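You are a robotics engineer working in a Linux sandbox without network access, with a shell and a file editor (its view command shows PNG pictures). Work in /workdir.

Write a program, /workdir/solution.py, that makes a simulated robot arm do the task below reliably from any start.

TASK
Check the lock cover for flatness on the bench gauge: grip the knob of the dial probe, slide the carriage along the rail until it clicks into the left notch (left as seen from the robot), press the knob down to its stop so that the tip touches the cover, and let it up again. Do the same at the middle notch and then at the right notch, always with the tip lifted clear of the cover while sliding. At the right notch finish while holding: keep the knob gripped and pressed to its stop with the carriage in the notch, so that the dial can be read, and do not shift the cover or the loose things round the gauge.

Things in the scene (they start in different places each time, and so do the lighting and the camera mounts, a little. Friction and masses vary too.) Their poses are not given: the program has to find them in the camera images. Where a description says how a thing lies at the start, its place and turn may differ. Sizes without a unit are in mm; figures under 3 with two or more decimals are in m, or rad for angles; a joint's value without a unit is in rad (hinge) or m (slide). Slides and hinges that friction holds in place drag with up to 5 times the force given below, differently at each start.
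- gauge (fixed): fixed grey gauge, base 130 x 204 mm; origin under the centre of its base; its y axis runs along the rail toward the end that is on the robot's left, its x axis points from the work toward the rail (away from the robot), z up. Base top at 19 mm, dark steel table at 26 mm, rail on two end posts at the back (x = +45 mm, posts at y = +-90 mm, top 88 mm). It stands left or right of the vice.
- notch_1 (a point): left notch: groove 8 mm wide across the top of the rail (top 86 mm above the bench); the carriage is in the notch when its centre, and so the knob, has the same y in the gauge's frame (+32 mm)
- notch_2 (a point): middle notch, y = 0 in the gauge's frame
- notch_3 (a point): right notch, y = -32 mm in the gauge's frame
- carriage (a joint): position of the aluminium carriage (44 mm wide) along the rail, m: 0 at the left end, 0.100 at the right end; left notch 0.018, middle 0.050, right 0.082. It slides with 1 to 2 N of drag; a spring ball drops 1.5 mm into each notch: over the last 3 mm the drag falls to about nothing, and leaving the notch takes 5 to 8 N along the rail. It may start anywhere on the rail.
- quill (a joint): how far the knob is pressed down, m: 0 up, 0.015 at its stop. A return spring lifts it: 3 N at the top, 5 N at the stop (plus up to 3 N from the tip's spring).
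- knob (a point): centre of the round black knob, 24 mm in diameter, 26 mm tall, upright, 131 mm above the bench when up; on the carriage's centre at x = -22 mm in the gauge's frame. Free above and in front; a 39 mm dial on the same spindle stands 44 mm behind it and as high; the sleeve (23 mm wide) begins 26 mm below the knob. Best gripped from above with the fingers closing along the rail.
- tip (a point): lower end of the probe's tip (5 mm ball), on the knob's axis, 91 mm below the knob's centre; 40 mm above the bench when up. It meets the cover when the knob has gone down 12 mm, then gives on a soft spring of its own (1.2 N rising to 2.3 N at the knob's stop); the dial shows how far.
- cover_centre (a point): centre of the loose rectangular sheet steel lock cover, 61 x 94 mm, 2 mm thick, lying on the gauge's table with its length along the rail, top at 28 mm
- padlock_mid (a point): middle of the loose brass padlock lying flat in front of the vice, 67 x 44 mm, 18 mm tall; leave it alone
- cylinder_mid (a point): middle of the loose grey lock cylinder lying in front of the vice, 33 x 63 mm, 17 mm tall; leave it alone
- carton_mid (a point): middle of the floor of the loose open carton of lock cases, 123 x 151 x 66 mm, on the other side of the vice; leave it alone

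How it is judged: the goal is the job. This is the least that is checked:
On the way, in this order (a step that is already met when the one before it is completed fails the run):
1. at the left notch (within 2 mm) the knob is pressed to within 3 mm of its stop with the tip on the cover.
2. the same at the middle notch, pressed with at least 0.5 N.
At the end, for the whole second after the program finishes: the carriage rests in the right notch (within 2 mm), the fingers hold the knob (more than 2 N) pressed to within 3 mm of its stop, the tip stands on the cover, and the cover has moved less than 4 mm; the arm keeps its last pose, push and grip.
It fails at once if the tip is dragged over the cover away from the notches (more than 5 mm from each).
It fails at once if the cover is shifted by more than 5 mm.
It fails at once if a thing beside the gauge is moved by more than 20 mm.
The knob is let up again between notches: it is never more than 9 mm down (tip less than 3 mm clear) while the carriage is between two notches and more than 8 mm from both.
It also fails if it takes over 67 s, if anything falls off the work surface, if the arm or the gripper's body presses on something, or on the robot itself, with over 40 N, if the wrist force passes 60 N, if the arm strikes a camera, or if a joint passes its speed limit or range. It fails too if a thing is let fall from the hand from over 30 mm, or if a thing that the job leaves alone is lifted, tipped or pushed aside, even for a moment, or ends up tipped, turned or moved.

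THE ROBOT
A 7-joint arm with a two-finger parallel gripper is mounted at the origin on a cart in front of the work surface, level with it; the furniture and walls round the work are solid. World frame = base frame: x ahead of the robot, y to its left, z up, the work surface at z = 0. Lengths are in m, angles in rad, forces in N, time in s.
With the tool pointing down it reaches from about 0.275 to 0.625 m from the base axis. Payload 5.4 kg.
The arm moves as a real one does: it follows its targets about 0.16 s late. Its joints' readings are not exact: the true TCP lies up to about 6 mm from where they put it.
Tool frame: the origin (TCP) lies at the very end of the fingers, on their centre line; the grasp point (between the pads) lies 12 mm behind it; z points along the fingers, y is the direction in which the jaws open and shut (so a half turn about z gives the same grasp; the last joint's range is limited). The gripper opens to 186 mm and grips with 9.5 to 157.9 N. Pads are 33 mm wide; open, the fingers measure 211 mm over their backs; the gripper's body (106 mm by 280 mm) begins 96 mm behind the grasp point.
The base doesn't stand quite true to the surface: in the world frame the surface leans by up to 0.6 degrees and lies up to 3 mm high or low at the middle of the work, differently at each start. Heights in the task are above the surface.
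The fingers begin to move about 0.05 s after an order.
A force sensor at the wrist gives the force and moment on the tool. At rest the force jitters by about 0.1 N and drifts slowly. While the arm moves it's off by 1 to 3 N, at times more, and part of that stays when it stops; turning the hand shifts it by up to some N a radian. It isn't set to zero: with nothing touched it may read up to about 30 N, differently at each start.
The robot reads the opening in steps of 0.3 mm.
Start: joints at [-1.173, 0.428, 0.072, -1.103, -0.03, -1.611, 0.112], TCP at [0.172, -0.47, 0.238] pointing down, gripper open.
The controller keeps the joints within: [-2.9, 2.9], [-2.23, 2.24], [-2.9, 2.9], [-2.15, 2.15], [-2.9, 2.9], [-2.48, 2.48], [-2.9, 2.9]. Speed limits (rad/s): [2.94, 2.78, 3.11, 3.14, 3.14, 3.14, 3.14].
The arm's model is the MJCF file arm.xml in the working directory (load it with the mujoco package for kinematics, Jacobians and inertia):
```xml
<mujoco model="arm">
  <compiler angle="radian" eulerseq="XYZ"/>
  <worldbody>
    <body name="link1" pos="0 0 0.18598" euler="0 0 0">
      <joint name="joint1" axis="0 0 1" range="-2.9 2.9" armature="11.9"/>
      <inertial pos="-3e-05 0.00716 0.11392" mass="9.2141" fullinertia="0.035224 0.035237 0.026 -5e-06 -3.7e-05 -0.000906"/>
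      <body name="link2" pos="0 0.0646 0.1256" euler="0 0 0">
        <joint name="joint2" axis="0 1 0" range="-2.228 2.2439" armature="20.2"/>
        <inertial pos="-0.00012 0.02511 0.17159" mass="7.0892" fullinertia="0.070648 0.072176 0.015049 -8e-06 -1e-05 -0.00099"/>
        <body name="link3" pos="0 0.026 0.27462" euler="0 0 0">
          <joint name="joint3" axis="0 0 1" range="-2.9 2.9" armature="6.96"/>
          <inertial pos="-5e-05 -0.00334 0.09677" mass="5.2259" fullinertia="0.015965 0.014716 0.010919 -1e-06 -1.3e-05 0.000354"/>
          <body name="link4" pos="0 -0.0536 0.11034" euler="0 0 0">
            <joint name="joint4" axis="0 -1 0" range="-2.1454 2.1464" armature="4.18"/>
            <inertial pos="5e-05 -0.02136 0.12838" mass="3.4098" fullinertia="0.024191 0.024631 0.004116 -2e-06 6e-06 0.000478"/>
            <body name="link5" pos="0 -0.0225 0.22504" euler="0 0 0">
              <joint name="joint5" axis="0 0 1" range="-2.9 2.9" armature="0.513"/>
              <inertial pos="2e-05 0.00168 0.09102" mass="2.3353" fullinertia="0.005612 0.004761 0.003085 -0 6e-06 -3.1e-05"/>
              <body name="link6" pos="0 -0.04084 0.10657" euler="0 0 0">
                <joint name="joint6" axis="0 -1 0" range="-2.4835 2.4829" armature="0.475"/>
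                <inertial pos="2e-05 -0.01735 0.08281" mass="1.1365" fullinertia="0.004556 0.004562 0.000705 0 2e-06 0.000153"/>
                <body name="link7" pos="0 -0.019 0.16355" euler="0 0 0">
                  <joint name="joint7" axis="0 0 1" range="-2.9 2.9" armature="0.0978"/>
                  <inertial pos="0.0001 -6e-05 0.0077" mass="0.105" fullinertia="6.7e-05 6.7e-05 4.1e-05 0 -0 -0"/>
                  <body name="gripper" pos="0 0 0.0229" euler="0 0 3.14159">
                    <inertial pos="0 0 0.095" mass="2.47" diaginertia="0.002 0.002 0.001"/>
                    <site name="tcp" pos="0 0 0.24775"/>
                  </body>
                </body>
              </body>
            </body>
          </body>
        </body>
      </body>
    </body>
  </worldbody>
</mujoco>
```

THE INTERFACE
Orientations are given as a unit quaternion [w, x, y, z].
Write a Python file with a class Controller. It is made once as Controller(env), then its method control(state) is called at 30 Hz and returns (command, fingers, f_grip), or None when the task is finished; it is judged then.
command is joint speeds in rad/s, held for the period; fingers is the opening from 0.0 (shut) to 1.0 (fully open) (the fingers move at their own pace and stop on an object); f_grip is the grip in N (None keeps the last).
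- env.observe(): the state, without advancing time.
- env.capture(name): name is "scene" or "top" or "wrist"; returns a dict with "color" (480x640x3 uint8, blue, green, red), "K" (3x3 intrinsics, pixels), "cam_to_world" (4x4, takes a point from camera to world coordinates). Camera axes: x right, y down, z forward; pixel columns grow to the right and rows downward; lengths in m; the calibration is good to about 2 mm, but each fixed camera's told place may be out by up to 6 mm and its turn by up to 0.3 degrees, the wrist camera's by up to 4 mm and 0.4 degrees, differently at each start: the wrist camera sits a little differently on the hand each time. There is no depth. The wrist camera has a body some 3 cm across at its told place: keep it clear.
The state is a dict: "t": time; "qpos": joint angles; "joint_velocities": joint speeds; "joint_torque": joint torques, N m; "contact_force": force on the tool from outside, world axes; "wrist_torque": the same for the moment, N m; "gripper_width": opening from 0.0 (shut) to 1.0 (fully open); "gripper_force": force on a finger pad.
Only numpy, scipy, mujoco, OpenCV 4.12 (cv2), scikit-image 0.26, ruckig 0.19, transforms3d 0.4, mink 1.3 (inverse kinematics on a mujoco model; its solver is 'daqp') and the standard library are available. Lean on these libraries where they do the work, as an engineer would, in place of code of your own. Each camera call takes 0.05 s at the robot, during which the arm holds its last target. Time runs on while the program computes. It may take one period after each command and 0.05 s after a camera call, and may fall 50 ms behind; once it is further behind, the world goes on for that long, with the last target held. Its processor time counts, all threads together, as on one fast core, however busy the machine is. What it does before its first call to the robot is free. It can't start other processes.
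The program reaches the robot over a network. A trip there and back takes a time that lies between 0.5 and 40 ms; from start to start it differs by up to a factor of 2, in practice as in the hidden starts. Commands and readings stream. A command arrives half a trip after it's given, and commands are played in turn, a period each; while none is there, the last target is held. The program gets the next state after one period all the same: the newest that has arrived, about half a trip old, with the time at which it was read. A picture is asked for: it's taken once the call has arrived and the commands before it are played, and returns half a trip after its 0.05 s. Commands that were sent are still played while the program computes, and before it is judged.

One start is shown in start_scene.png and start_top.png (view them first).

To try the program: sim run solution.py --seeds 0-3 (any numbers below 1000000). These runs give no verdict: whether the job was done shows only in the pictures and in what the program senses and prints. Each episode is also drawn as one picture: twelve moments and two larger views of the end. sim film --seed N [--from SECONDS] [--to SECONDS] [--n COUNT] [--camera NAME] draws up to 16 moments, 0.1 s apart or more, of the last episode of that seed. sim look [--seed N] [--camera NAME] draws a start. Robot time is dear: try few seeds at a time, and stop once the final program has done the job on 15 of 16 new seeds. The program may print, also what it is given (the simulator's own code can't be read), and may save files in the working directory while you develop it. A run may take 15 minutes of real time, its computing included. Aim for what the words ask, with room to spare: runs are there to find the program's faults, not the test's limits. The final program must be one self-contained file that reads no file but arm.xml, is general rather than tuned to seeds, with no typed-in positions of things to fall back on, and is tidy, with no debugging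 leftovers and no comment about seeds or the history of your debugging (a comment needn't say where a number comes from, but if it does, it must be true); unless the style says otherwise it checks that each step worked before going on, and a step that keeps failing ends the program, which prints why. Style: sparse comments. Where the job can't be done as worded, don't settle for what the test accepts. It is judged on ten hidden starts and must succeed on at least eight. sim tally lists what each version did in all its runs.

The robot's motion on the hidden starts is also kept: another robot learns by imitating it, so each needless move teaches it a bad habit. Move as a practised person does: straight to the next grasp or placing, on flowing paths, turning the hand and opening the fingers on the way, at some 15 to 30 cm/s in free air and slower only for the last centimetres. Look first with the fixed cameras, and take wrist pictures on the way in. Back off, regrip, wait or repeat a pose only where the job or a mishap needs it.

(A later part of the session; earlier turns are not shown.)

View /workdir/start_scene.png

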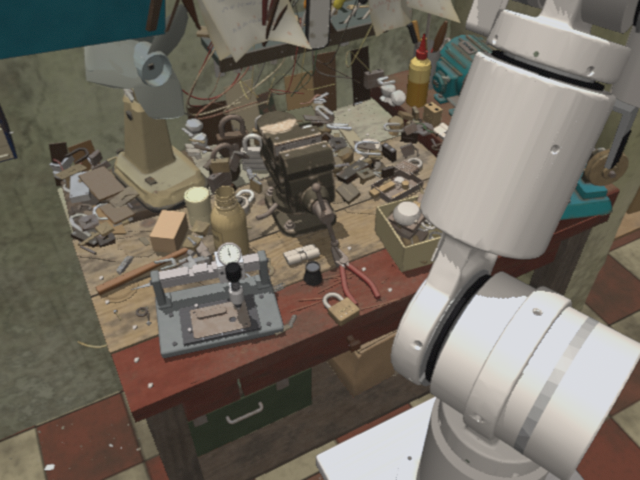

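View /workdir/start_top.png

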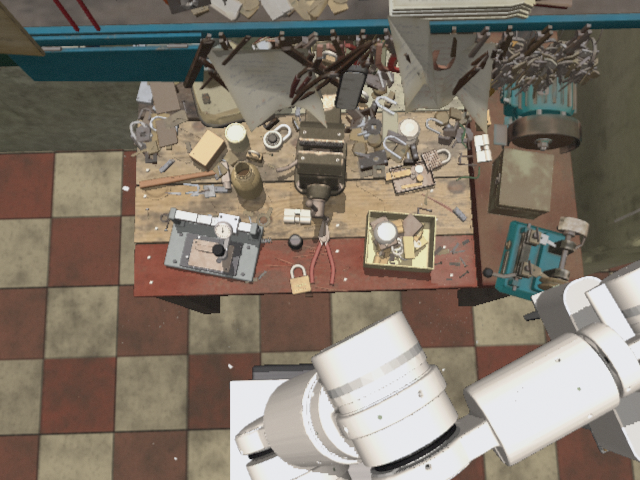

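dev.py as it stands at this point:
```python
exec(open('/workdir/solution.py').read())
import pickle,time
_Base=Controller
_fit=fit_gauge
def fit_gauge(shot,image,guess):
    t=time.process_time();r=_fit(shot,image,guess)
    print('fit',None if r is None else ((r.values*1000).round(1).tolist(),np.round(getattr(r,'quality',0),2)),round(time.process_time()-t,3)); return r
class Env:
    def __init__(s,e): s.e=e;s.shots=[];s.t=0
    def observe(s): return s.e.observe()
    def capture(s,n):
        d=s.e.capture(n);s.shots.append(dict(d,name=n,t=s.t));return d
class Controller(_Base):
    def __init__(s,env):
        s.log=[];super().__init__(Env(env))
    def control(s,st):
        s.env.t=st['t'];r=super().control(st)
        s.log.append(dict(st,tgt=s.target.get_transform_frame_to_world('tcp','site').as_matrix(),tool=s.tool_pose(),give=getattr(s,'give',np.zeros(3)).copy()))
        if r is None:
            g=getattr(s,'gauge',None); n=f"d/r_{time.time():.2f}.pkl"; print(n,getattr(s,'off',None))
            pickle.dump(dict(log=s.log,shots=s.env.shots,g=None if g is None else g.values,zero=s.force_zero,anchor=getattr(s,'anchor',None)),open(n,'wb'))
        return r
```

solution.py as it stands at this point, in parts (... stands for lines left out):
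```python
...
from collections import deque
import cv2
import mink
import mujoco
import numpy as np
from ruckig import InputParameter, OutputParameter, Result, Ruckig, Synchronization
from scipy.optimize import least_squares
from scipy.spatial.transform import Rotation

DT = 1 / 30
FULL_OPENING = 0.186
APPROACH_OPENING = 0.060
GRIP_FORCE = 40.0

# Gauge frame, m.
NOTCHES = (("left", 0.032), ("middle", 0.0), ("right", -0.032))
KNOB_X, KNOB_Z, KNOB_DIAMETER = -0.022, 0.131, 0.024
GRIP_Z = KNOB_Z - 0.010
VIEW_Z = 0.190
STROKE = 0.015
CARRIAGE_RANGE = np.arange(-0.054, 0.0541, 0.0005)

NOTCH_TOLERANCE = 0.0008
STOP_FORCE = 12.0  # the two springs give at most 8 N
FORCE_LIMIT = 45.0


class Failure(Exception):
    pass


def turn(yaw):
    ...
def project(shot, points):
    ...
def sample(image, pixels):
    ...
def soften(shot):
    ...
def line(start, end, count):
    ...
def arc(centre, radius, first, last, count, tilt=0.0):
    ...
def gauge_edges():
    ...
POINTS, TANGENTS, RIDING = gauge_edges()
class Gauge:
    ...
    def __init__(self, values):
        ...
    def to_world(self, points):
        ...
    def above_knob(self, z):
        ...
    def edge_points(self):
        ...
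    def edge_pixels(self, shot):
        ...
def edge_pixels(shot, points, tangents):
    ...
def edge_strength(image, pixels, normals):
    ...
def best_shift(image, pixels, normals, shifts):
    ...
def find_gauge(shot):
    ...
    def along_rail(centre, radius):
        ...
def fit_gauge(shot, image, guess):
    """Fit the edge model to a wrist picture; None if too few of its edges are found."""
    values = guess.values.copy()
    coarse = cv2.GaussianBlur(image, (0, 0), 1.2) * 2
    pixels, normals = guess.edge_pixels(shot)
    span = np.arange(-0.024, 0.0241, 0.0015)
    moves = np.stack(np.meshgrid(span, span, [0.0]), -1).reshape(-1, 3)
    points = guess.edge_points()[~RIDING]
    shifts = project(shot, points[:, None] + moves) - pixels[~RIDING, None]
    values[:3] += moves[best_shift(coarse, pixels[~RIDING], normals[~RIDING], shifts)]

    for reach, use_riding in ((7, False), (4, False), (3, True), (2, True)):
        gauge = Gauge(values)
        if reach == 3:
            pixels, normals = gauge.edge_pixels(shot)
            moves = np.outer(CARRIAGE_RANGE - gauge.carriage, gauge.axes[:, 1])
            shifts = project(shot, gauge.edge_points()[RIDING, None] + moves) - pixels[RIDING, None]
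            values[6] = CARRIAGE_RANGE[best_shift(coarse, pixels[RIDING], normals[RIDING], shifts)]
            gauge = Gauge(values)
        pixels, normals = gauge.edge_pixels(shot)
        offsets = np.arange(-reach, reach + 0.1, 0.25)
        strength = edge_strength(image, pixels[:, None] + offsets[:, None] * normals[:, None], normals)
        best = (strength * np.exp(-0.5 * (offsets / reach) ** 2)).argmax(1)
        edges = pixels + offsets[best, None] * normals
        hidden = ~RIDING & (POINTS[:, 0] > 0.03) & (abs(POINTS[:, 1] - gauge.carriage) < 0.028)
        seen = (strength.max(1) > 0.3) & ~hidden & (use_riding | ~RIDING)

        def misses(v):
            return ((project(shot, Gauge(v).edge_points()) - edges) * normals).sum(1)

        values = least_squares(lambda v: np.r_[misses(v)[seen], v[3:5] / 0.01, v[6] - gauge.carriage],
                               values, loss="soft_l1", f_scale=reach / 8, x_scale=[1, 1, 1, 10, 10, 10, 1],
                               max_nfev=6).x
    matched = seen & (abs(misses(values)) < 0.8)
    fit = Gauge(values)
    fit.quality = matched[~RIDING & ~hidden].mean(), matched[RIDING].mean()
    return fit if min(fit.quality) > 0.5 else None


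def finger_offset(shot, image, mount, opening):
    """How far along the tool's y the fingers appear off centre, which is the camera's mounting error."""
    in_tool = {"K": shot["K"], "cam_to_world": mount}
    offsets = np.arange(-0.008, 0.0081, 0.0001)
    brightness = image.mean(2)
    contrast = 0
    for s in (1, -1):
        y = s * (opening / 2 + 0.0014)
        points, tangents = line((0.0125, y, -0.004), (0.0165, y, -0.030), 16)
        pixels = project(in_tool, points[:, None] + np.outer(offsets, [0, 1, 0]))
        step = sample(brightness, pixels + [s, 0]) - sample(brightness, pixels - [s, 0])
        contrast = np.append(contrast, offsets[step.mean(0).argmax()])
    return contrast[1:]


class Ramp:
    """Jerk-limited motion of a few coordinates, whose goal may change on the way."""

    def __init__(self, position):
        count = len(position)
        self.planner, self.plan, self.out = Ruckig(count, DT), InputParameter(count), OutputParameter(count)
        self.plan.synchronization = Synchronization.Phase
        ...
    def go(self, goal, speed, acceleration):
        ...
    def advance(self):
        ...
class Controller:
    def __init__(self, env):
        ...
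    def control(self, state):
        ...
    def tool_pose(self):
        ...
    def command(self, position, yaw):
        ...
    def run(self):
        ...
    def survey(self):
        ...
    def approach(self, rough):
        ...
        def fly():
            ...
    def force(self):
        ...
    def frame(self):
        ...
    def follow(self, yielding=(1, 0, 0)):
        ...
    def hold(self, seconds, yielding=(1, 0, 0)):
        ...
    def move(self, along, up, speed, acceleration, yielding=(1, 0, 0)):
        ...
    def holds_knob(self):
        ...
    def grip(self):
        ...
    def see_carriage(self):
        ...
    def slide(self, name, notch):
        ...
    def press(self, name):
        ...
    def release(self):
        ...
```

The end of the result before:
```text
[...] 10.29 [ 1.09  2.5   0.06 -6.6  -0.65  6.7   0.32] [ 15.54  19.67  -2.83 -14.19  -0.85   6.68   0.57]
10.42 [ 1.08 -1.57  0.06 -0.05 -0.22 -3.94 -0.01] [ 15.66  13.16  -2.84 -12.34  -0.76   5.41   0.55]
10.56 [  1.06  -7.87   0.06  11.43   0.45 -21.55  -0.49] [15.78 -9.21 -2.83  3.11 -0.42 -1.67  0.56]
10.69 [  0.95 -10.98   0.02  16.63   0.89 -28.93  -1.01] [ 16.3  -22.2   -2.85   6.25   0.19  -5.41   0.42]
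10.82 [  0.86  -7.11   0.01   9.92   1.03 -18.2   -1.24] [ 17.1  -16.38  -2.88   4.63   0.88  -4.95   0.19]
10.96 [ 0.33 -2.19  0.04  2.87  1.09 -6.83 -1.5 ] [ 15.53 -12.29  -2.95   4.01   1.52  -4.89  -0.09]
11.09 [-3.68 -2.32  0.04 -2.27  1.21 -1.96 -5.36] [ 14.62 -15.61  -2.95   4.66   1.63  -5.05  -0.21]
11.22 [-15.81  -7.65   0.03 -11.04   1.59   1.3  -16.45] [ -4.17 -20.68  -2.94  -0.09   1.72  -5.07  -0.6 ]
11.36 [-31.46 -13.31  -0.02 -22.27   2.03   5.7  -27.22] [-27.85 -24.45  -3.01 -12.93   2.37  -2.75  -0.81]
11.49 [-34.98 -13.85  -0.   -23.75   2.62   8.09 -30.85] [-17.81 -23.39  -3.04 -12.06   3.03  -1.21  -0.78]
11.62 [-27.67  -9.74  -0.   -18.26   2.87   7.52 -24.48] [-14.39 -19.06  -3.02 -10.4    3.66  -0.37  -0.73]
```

```bash
cd /workdir; python - <<'E'
s=open('solution.py').read()
s=s.replace('''GRIP_FORCE = 40.0
''','''GRIP_FORCE = 35.0
LAG_PERIODS = 7  # from a command to the reading that shows it
''')
s=s.replace('''STOP_FORCE = 12.0  # the two springs give at most 8 N
''','''STOP_FORCE = 12.0  # the two springs give at most 8 N
PRESS_FORCE = 15.0
''')
s=s.replace('''    fit = Gauge(values)
    fit.quality = matched[~RIDING & ~hidden].mean(), matched[RIDING].mean()
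    return fit if min(fit.quality) > 0.5 else None
''','''    if min(matched[~RIDING & ~hidden].mean(), matched[RIDING].mean()) < 0.55:
        return None
    return Gauge(values)
''')
a=s.index('def finger_offset');b=s.index('class Ramp')
s=s[:a]+'''def finger_offset(shot, image, mount, opening):
    """How far off centre along the tool's y the fingers appear, which is the camera's mounting error."""
    in_tool = {"K": shot["K"], "cam_to_world": mount}
    offsets = np.arange(-0.008, 0.0081, 0.0001)
    brightness = image.mean(2)
    found = []
    for s in (1, -1):
        y = s * (opening / 2 + 0.0014)  # where the black pad meets the grey finger
        points, _ = line((0.0125, y, -0.004), (0.0165, y, -0.030), 16)
        pixels = project(in_tool, points[:, None] + np.outer(offsets, [0, 1, 0]))
        step = sample(brightness, pixels + [s, 0]) - sample(brightness, pixels - [s, 0])
        found.append(offsets[step.mean(0).argmax()])
    return np.mean(found) if np.ptp(found) < 0.004 else 0.0


'''+s[b:]
a=s.index('class Controller')
s=s[:a]+'''class Axis:
    """One direction of the hand on the knob: a ramp plus a trim that makes up for the joints' friction."""

    def __init__(self, target):
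        self.ramp, self.trim, self.servo = Ramp([target]), 0.0, False
        self.sent = deque([target] * LAG_PERIODS, maxlen=LAG_PERIODS)

    def go(self, goal, speed, acceleration):
        self.ramp, self.trim, self.servo = Ramp([self.sent[-1]]), 0.0, True
        self.ramp.go([goal], speed, acceleration)

    def nudge(self, distance):
        self.ramp, self.trim, self.servo = Ramp([self.sent[-1] + distance]), 0.0, False

    def advance(self, reading):
        planned = self.ramp.advance()[0]
        if self.servo:
            error = self.sent[0] - reading - self.trim
            speed = abs(planned + self.trim - self.sent[0]) / (LAG_PERIODS * DT)
            gain = 0.3 / (1 + (speed / 0.015) ** 2)  # at speed the error is mostly lag
            self.trim = np.clip(self.trim + gain * (error - np.clip(error, -1e-4, 1e-4)), -0.006, 0.006)
        self.sent.append(planned + self.trim)
        return self.sent[-1]


class Controller:
    def __init__(self, env):
        self.env = env
        model = mujoco.MjModel.from_xml_path("arm.xml")
        self.target, self.reading = mink.Configuration(model), mink.Configuration(model)
        self.tool_task = mink.FrameTask("tcp", "site", position_cost=1.0, orientation_cost=0.5)
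        self.elbow_task = mink.PostureTask(model, cost=[0, 0, 0.1, 0, 0, 0, 0])
        self.limits = [mink.ConfigurationLimit(model),
                       mink.VelocityLimit(model, {model.joint(i).name: 1.5 for i in range(model.njnt)})]

        self.state = env.observe()
        self.target.update(self.state["qpos"])
        self.elbow_task.set_target(self.state["qpos"])
        start = self.tool_pose()
        self.level = Ramp([*start[:2, 3], np.arctan2(start[1, 0], start[0, 0])])
        self.height = Ramp([start[2, 3]])
        self.opening = FULL_OPENING
        self.forces = deque([self.state["contact_force"]], maxlen=4)
        self.job = self.run()

    def control(self, state):
        self.state = state
        self.forces.append(state["contact_force"])
        try:
            return next(self.job, None)
        except Failure as reason:
            print(f"Stopped: {reason}")
            return None

    def run(self):
        rough = self.survey()
        self.mount = np.linalg.inv(self.tool_pose()) @ self.env.capture("wrist")["cam_to_world"]
        yield from self.take_knob(rough)
        for name, notch in NOTCHES:
            yield from self.slide(name, notch)
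            yield from self.press(name)
            if name != "right":
                yield from self.let_up()
        print("Done: holding the knob at its stop in the right notch")

    def tool_pose(self):
        self.reading.update(self.state["qpos"])
        return self.reading.get_transform_frame_to_world("tcp", "site").as_matrix()

    def command(self, position, yaw):
        pointing_down = mink.SO3.from_matrix(turn(yaw) @ np.diag([1.0, -1.0, -1.0]))
        self.tool_task.set_target(mink.SE3.from_rotation_and_translation(pointing_down, position))
        speeds = mink.solve_ik(self.target, [self.tool_task, self.elbow_task], DT, "daqp", 1e-6,
                               limits=self.limits)
        self.target.integrate_inplace(speeds, DT)
        return speeds, self.opening / FULL_OPENING, GRIP_FORCE

    def fly(self):
        x, y, yaw = self.level.advance()
        return self.command(np.array([x, y, *self.height.advance()]), yaw)

    def survey(self):
        for _ in range(3):
            gauge = find_gauge(self.env.capture("top"))
            if gauge is not None:
                return gauge
        raise Failure("the gauge is not in the top camera's picture")

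    def take_knob(self, rough):
        self.opening = APPROACH_OPENING
        self.level.go([*rough.above_knob(VIEW_Z)[:2], rough.yaw], (0.25, 0.26, 1.0), (0.5, 0.5, 2.0))
        while self.level.time_left > 0.9:
            yield self.fly()
        self.height.go([VIEW_Z - 0.015], 0.07, 0.3)
        while self.level.time_left > 0.15:
            yield self.fly()

        for _ in range(3):
            shot = self.env.capture("wrist")
            image = soften(shot)
            self.gauge = fit_gauge(shot, image, rough)
            if self.gauge is None:
                trouble = "the gauge is not recognised in the wrist camera's picture"
            elif not (yield from self.descend(finger_offset(shot, image, self.mount, APPROACH_OPENING))):
                trouble = "the fingers struck something on the way down to the knob"
            elif not (yield from self.grip()):
                trouble = "the fingers did not close on the knob"
            else:
                return
            self.opening = APPROACH_OPENING
            self.height.go([VIEW_Z], 0.1, 0.4)
            for _ in range(35):
                yield self.fly()
        raise Failure(trouble)

    def descend(self, sideways):
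        rail = self.gauge.axes[:, 1]
        self.frame = np.column_stack([np.cross(rail, [0, 0, 1]), rail, [0, 0, 1]])
        self.anchor = self.gauge.above_knob(GRIP_Z) + sideways * rail
        self.level.go([*self.anchor[:2], self.gauge.yaw], (0.1, 0.1, 0.5), (0.5, 0.5, 2.0))
        self.height.go([self.anchor[2]], 0.09, 0.3)
        self.force_zero = np.mean(self.forces, 0)
        while self.level.time_left > 0 or self.height.time_left > 0:
            if np.linalg.norm(self.force()) > 15:
                return False
            yield self.fly()
        return True

    def grip(self):
        for opening in np.linspace(APPROACH_OPENING, KNOB_DIAMETER + 0.006, 8):
            self.opening = opening
            yield self.fly()
        self.force_zero = np.mean(self.forces, 0)
        for _ in range(30):
            self.opening = max(self.opening - 0.002, 0.0)
            yield self.fly()
            if self.holds_knob():
                self.opening = 0.0
                self.across, self.along, self.up = Axis(0.0), Axis(0.0), Axis(0.0)
                self.knob_top = self.hand()[2]
                self.carriage_at_anchor = self.gauge.carriage
                return True
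        return False

    def holds_knob(self):
        width = self.state["gripper_width"] * FULL_OPENING
        return abs(width - KNOB_DIAMETER) < 0.004 and self.state["gripper_force"] > 0.5 * GRIP_FORCE

    def hand(self):
        """The hand's place across the rail, along it and up, from where it took the knob."""
        return (self.tool_pose()[:3, 3] - self.anchor) @ self.frame

    def force(self):
        return (self.state["contact_force"] - self.force_zero) @ self.frame

    def depth(self):
        return self.knob_top - self.hand()[2]

    def work(self):
        """One period with the knob in hand."""
        if not self.holds_knob():
            raise Failure("the knob slipped from the fingers")
        if np.linalg.norm(self.force()) > FORCE_LIMIT:
            raise Failure(f"the knob resists with {np.linalg.norm(self.force()):.0f} N")
        offset = [axis.advance(at) for axis, at in zip((self.across, self.along, self.up), self.hand())]
        return self.command(self.anchor + self.frame @ offset, self.gauge.yaw)

    def work_until(self, done, seconds):
        for _ in range(round(seconds / DT)):
            if done():
                return True
            yield self.work()
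        return False

    def see_carriage(self):
        for _ in range(3):
            shot = self.env.capture("wrist")
            fit = fit_gauge(shot, soften(shot), self.gauge)
            if fit is not None:
                return fit.carriage
        raise Failure("the carriage is not recognised in the wrist camera's picture")

    def slide(self, name, notch):
        for _ in range(4):
            goal = notch - self.carriage_at_anchor
            self.along.go(goal, 0.07, 0.2)
            misses = deque([np.inf], maxlen=3)

            def arrived():
                misses.append(abs(self.hand()[1] - goal))
                return max(misses) < 0.0005

            yield from self.work_until(arrived, 3.5)
            carriage = self.see_carriage()
            yield self.work()
            self.carriage_at_anchor = carriage - self.hand()[1]
            if abs(carriage - notch) < NOTCH_TOLERANCE:
                return
        raise Failure(f"the carriage stays {1000 * abs(carriage - notch):.1f} mm from the {name} notch")

    def press(self, name):
        def at_stop():
            return self.force()[2] > STOP_FORCE

        for _ in range(3):
            self.up.go(self.knob_top - STROKE + 0.001, 0.035, 0.2)
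            yield from self.work_until(lambda: self.up.ramp.time_left < 0.1, 2.0)
            self.up.ramp.go([self.knob_top - STROKE - 0.005], 0.003, 0.2)
            if (yield from self.work_until(at_stop, 3.0)):
                self.along.nudge(0.0)
                self.up.nudge(0.0004)
                for _ in range(15):
                    self.up.nudge(1.5e-4 * DT * (self.force()[2] - PRESS_FORCE))
                    yield self.work()
                if self.depth() > STROKE - 0.0015 and self.force()[2] > 0.75 * STOP_FORCE:
                    self.knob_top = min(self.knob_top, self.hand()[2] + STROKE)
                    return
            yield from self.let_up()
        raise Failure(f"the knob does not go down to its stop at the {name} notch")

    def let_up(self):
        self.up.go(self.knob_top - 0.0005, 0.05, 0.25)
        if not (yield from self.work_until(lambda: self.depth() < 0.003, 3.0)):
            raise Failure("the knob does not come up again")
'''
open('solution.py','w').write(s)
d=open('dev.py').read()
d=d.replace("((r.values*1000).round(1).tolist(),np.round(getattr(r,'quality',0),2))","(r.values*1000).round(1).tolist()").replace(",give=getattr(s,'give',np.zeros(3)).copy()","")
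d=d.replace("class Env:","_fo=finger_offset\ndef finger_offset(*a):\n    r=_fo(*a);print('fo',round(r*1000,1));return r\nclass Env:").replace(",getattr(s,'off',None))",")").replace("zero=s.force_zero","zero=getattr(s,'force_zero',0)")
d=d.replace("s.log=[];","s.log=[];s.extra=0;").replace("        if r is None:\n","        if r is None and s.extra<30:\n            s.extra+=1;return np.zeros(7),s.opening/FULL_OPENING,None\n        if r is None:\n")
open('dev.py','w').write(d)
E
mkdir -p d/old; mv d/r_* d/old; sim run dev.py --seeds 2,6; python pl.py d/r_*
```

View /workdir/a.png

```text
seed 2: ran (18.11 s, 0.07 s of it while the program computed)
  peaks (forces smoothed over 0.04 s; joint_speed as a share of its limit): {'wrist_N': 28.3, 'joint_speed': 0.23}
  printed:
    fit [446.1, -221.9, -6.7, 3.8, -19.3, -199.5, -37.2] 0.04
    fo -0.0
    fit [445.5, -223.0, -5.7, 1.7, -18.7, -202.8, 32.2] 0.044
    fit [445.9, -222.7, -5.2, 4.1, -22.7, -203.1, -0.2] 0.039
    fit [446.1, -222.6, -5.3, 2.0, -22.8, -203.4, -32.6] 0.036
    Done: holding the knob at its stop in the right notch
    d/r_1799221734.42.pkl
seed 6: ran (18.63 s, 0.07 s of it while the program computed)
  peaks (forces smoothed over 0.04 s; joint_speed as a share of its limit): {'wrist_N': 22.26, 'joint_speed': 0.29}
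  printed:
    fit [432.2, 167.6, 1.5, 5.7, -9.4, 22.8, 38.2] 0.06
    fo 0.8
    fit [432.4, 167.2, 2.0, 1.6, -6.8, 21.2, 32.1] 0.036
    fit [432.7, 167.5, 2.7, 5.7, -11.5, 22.2, -0.1] 0.044
    fit [432.6, 167.8, 2.5, 5.3, -9.8, 21.8, -32.3] 0.04
    Done: holding the knob at its stop in the right notch
    d/r_1799221732.89.pkl
seed 2 drawn, picture: /workdir/pics/film_8_2.png
seed 6 drawn, picture: /workdir/pics/film_8_6.png
2 run
```

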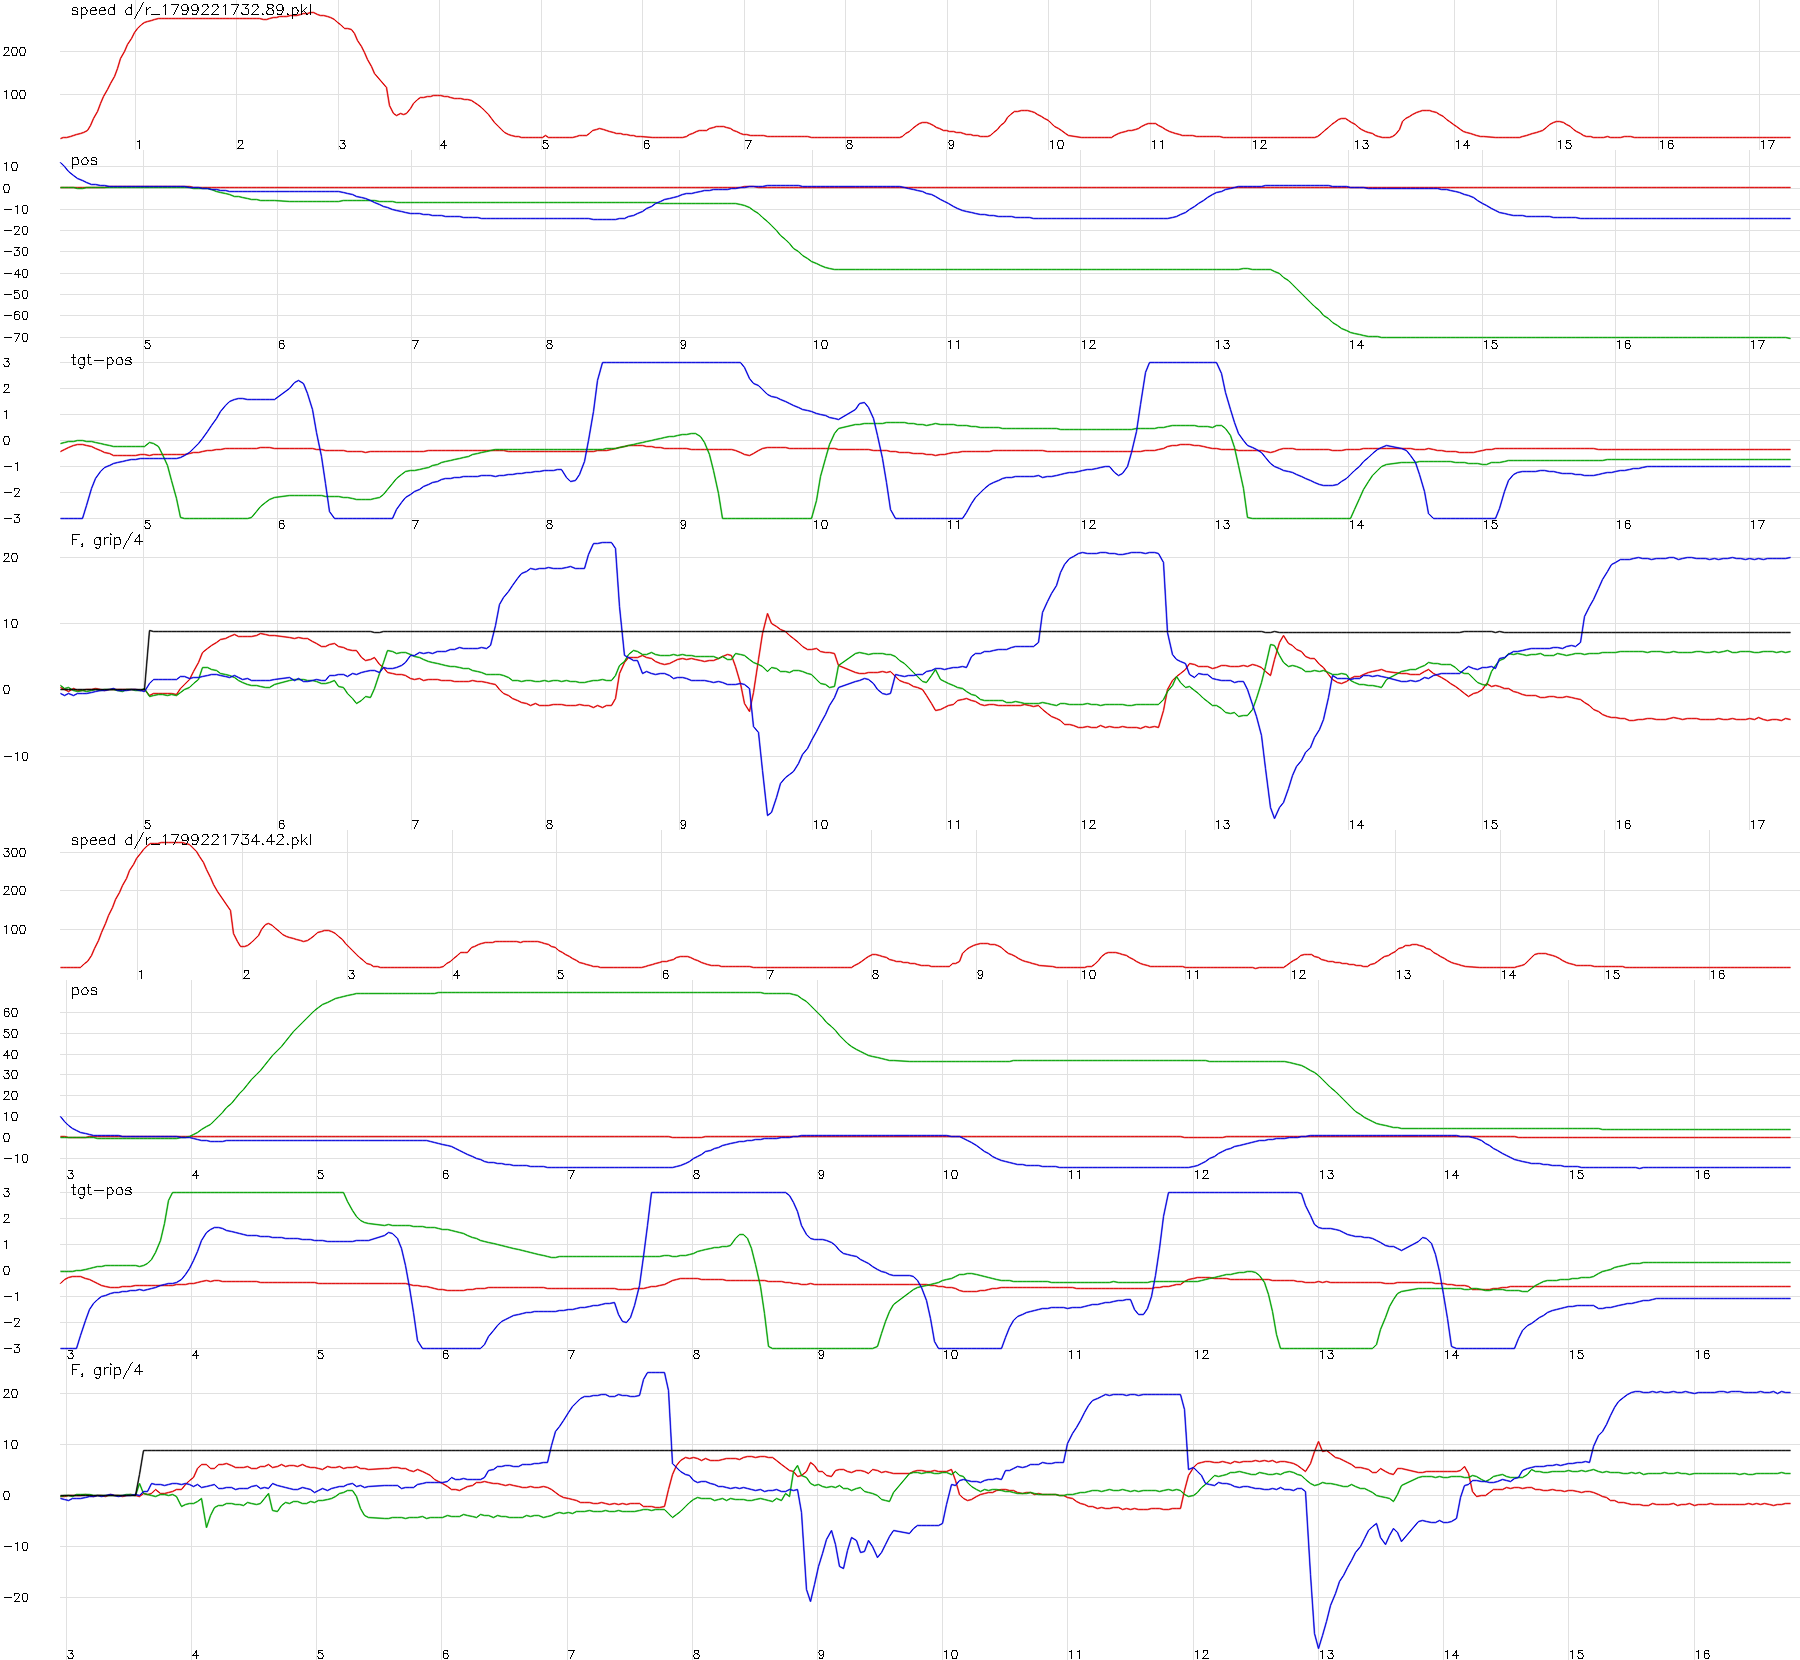

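```bash
cd /workdir; python - <<'E'
s=open('solution.py').read()
a=s.index('class Axis');b=s.index('class Controller')
s=s[:a]+'''class Axis:
    """One direction of the hand on the knob: a ramp plus a trim that makes up for the joints' friction."""

    def __init__(self):
        self.sent = deque([0.0] * LAG_PERIODS, maxlen=LAG_PERIODS)
        self.nudge(0.0)

    def nudge(self, distance):
        self.ramp, self.trim, self.trim_in = Ramp([self.sent[-1] + distance]), 0.0, np.inf

    def go(self, goal, speed, acceleration, trimmed=True):
        self.nudge(0.0)
        self.ramp.go([goal], speed, acceleration)
        if trimmed:
            self.trim_in = LAG_PERIODS + 3

    def advance(self, reading):
        planned = self.ramp.advance()[0]
        self.trim_in -= 1
        if self.trim_in < 0:
            error = self.sent[0] - reading - self.trim
            speed = abs(planned + self.trim - self.sent[0]) / (LAG_PERIODS * DT)
            gain = 0.3 / (1 + (speed / 0.015) ** 2)  # at speed the error is mostly lag
            self.trim = np.clip(self.trim + gain * (error - np.clip(error, -1e-4, 1e-4)), -0.006, 0.006)
        self.sent.append(planned + self.trim)
        return self.sent[-1]


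'''+s[b:]
s=s.replace("Axis(0.0), Axis(0.0), Axis(0.0)","Axis(), Axis(), Axis()")
s=s.replace("min(self.knob_top, self.hand()[2] + STROKE)","self.hand()[2] + STROKE")
s=s.replace('''self.depth() < 0.003, 3.0)):
            raise Failure("the knob does not come up again")
''','''self.depth() < 0.002, 3.0)):
            raise Failure("the knob does not come up again")
        # A trim left in would pull the knob against its upper stop once the joints move again.
        self.up.go(self.knob_top - 0.001, 0.05, 0.5, trimmed=False)
''')
open('solution.py','w').write(s)
E
mv d/r_* d/old; sim run dev.py --seeds 2,7,8; python pl.py $(ls d/r_*|head -3)
```

View /workdir/a.png

```text
seed 2: ran (18.14 s, 0.07 s of it while the program computed)
  peaks (forces smoothed over 0.04 s; joint_speed as a share of its limit): {'wrist_N': 20.95, 'joint_speed': 0.23}
  printed:
    fit [446.1, -221.9, -6.7, 3.8, -19.3, -199.5, -37.2] 0.04
    fo -0.0
    fit [445.5, -223.0, -5.6, 2.2, -18.4, -202.8, 32.3] 0.044
    fit [446.0, -222.8, -5.4, 3.4, -23.0, -203.7, -0.5] 0.035
    fit [446.1, -222.6, -5.3, 3.8, -22.4, -202.2, -32.2] 0.044
    Done: holding the knob at its stop in the right notch
    d/r_1799221803.40.pkl
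seed 7: ran (18.92 s, 0.08 s of it while the program computed)
  peaks (forces smoothed over 0.04 s; joint_speed as a share of its limit): {'wrist_N': 21.13, 'joint_speed': 0.18}
  printed:
    fit [449.9, -248.4, -3.5, 8.9, -18.9, 14.9, -47.2] 0.056
    fo -1.3
    fit [451.3, -249.0, -2.4, 9.3, -22.1, 13.0, 32.3] 0.037
    fit [451.1, -248.9, -2.5, 8.9, -22.3, 14.9, -0.0] 0.044
    fit [450.9, -248.7, -2.4, 8.9, -22.4, 15.8, -32.2] 0.04
    Done: holding the knob at its stop in the right notch
    d/r_1799221808.55.pkl
seed 8: ran (18.75 s, 0.1 s of it while the program computed)
  peaks (forces smoothed over 0.04 s; joint_speed as a share of its limit): {'wrist_N': 23.08, 'joint_speed': 0.29}
  printed:
    fit [454.3, 248.9, -3.0, -1.4, -14.0, 133.7, 35.2] 0.064
    fo -1.6
    fit [454.1, 248.5, -2.6, -2.4, -12.5, 132.6, 32.0] 0.045
    fit [454.1, 248.7, -2.4, -1.0, -12.0, 134.6, -0.0] 0.047
    fit [454.3, 248.9, -2.4, -1.5, -13.3, 134.8, -32.0] 0.04
    Done: holding the knob at its stop in the right notch
    d/r_1799221807.13.pkl
seed 2 drawn, picture: /workdir/pics/film_11_2.png
seed 7 drawn, picture: /workdir/pics/film_11_7.png
seed 8 drawn, picture: /workdir/pics/film_11_8.png
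3 run
```

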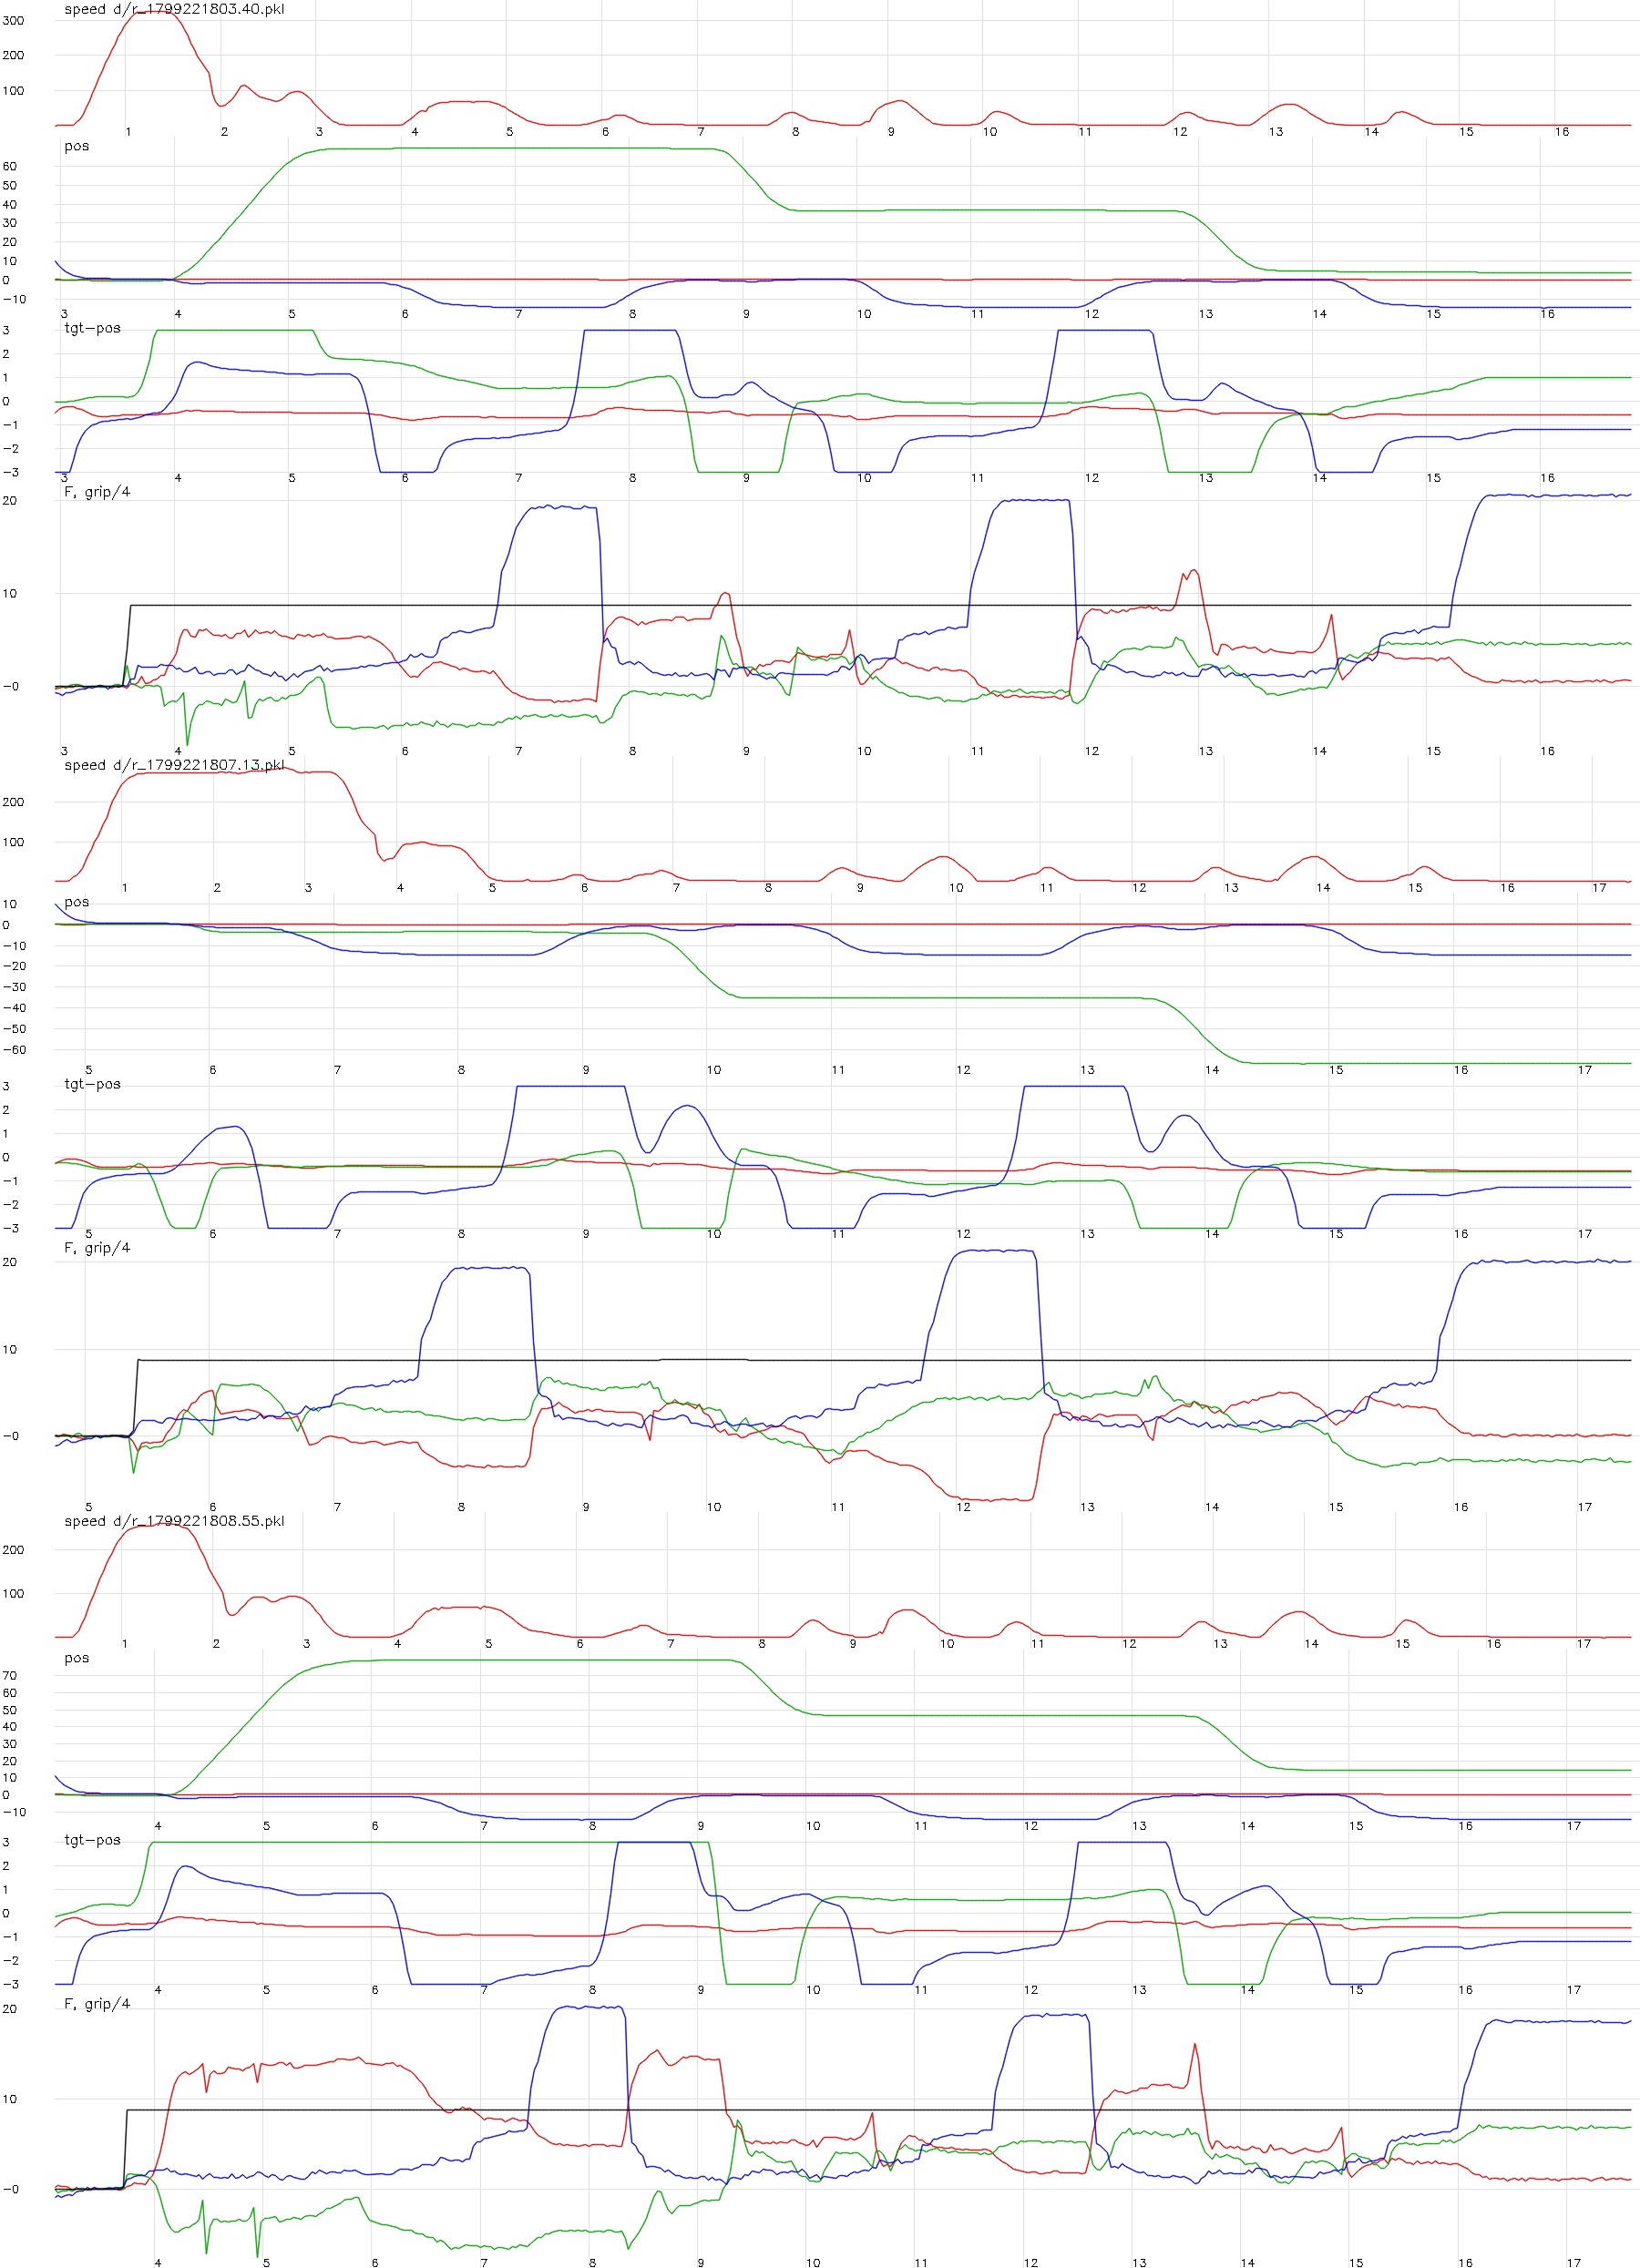

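View /workdir/pics/film_11_8.png

```bash
cd /workdir; cat > st.py <<'E'
import pickle,sys,numpy as np,cv2
from solution import *
np.set_printoptions(suppress=True,precision=1,linewidth=200)
ims=[]
for f in sys.argv[1:]:
    d=pickle.load(open(f,'rb'));g=Gauge(d['g']);L=d['log'];A=lambda k:np.array([l[k] for l in L]);t=A('t')
    rail=g.axes[:,1];fr=np.column_stack([np.cross(rail,[0,0,1]),rail,[0,0,1]])
    p=(A('tool')[:,:3,3]-d['anchor'])@fr*1000;r=(A('tgt')[:,:3,3]-d['anchor'])@fr*1000;F=(A('contact_force')-d['zero'])@fr
    i0=np.argmax(A('gripper_force')>15);W=[s for s in d['shots'] if s['name']=='wrist']
    fit=fit_gauge(W[-1],soften(W[-1]),g);c=p[:,1]-np.interp(W[-1]['t'],t,p[:,1])+fit.carriage*1e3;dep=p[i0,2]-p[:,2]
    off=np.abs(c[:,None]-[32,0,-32]).min(1);k=np.arange(len(t))>=i0
    ro=find_gauge(d['shots'][0])
    print(f[-10:],'pics',len(W),'rough err',(ro.above_knob(.131)-g.above_knob(.131))*1e3,'off@down %.2f'%off[k&(dep>11)].max(),'depth between %.1f'%dep[k&(off>3)].max(),'end %.1f %.1f %.0fN'%(c[-1],dep[-1],F[-1,2]),'F',F[k].min(0),F[k].max(0),'lead y %.1f'%np.abs(r-p)[k&(dep>13),1].max(),'x0 %.2f'%p[i0,0])
    ims.append(cv2.resize(W[-1]['color'][170:400,200:480],None,fx=1.7,fy=1.7))
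while len(ims)%4: ims.append(0*ims[0])
cv2.imwrite('b.png',np.vstack([np.hstack(ims[i:i+4]) for i in range(0,len(ims),4)]))
E
python st.py d/r_* d/old/r_1799221732*
```

View /workdir/b.png

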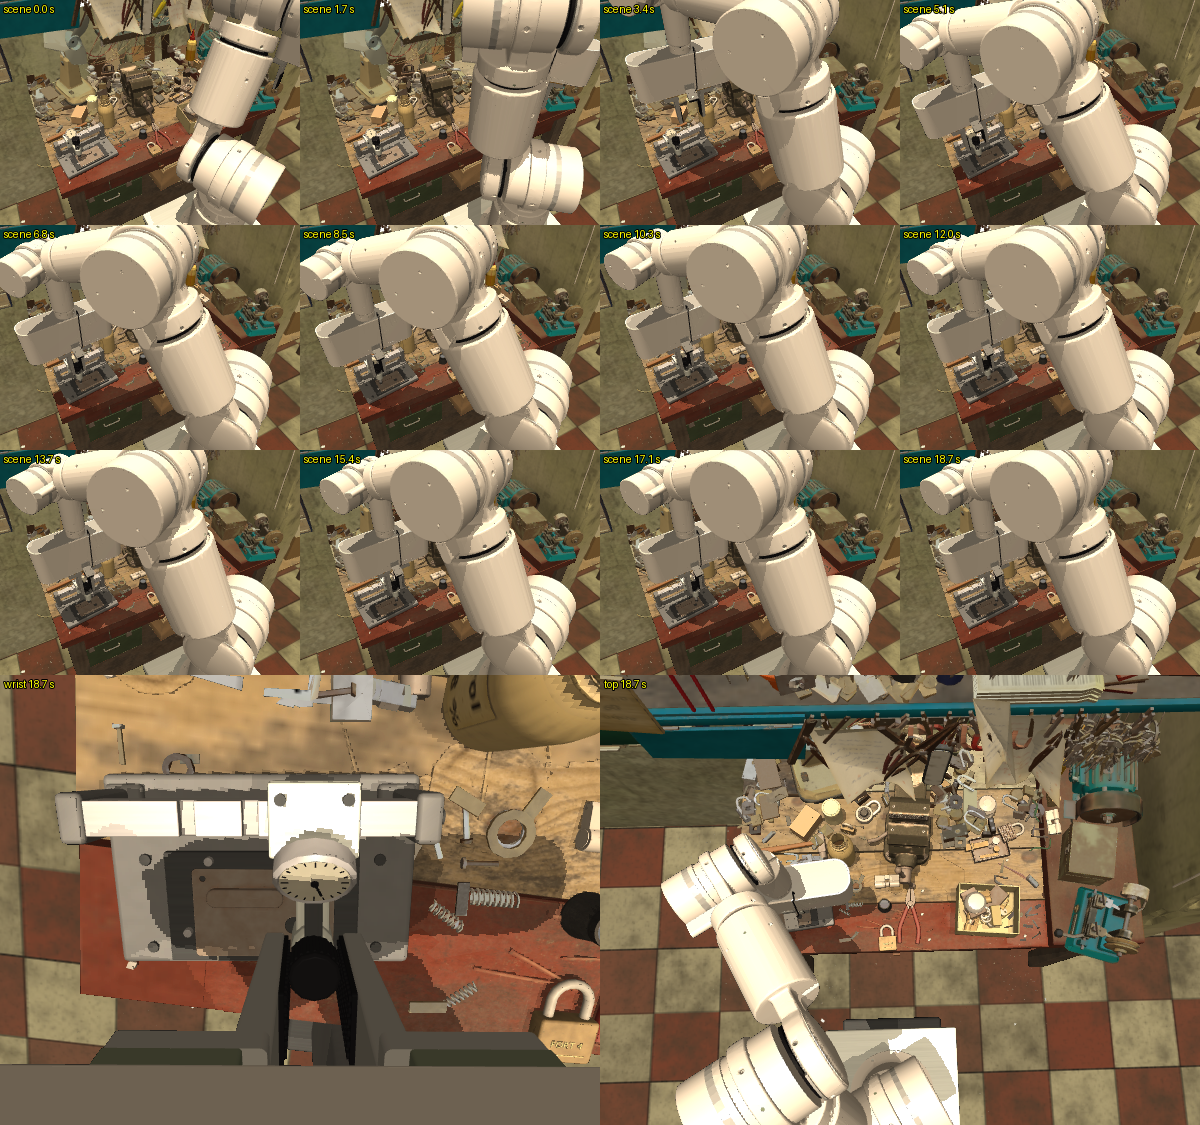

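```text
803.40.pkl pics 5 rough err [ 9.1 -4.1  7.3] off@down 1.17 depth between 2.4 end -33.2 15.2 21N F [-2.1 -6.3  0.1] [12.6  5.5 20.8] lead y 1.0 x0 0.59
807.13.pkl pics 5 rough err [ 7.7 -7.8  3.4] off@down 0.73 depth between 3.3 end -32.0 15.2 20N F [-7.7 -3.5  1. ] [ 5.2  6.9 21.3] lead y 1.2 x0 0.43
808.55.pkl pics 5 rough err [ 4.9 -1.9  4.3] off@down 0.68 depth between 2.7 end -32.7 15.1 19N F [ 0.3 -7.6  0.7] [16.1  7.6 20.4] lead y 5.8 x0 0.44
732.89.pkl pics 5 rough err [ 4.9 -5.5 -1.6] off@down 1.08 depth between 2.1 end -32.6 15.3 20N F [ -6.   -3.9 -19.2] [11.7  6.9 22.3] lead y 1.1 x0 0.58
```

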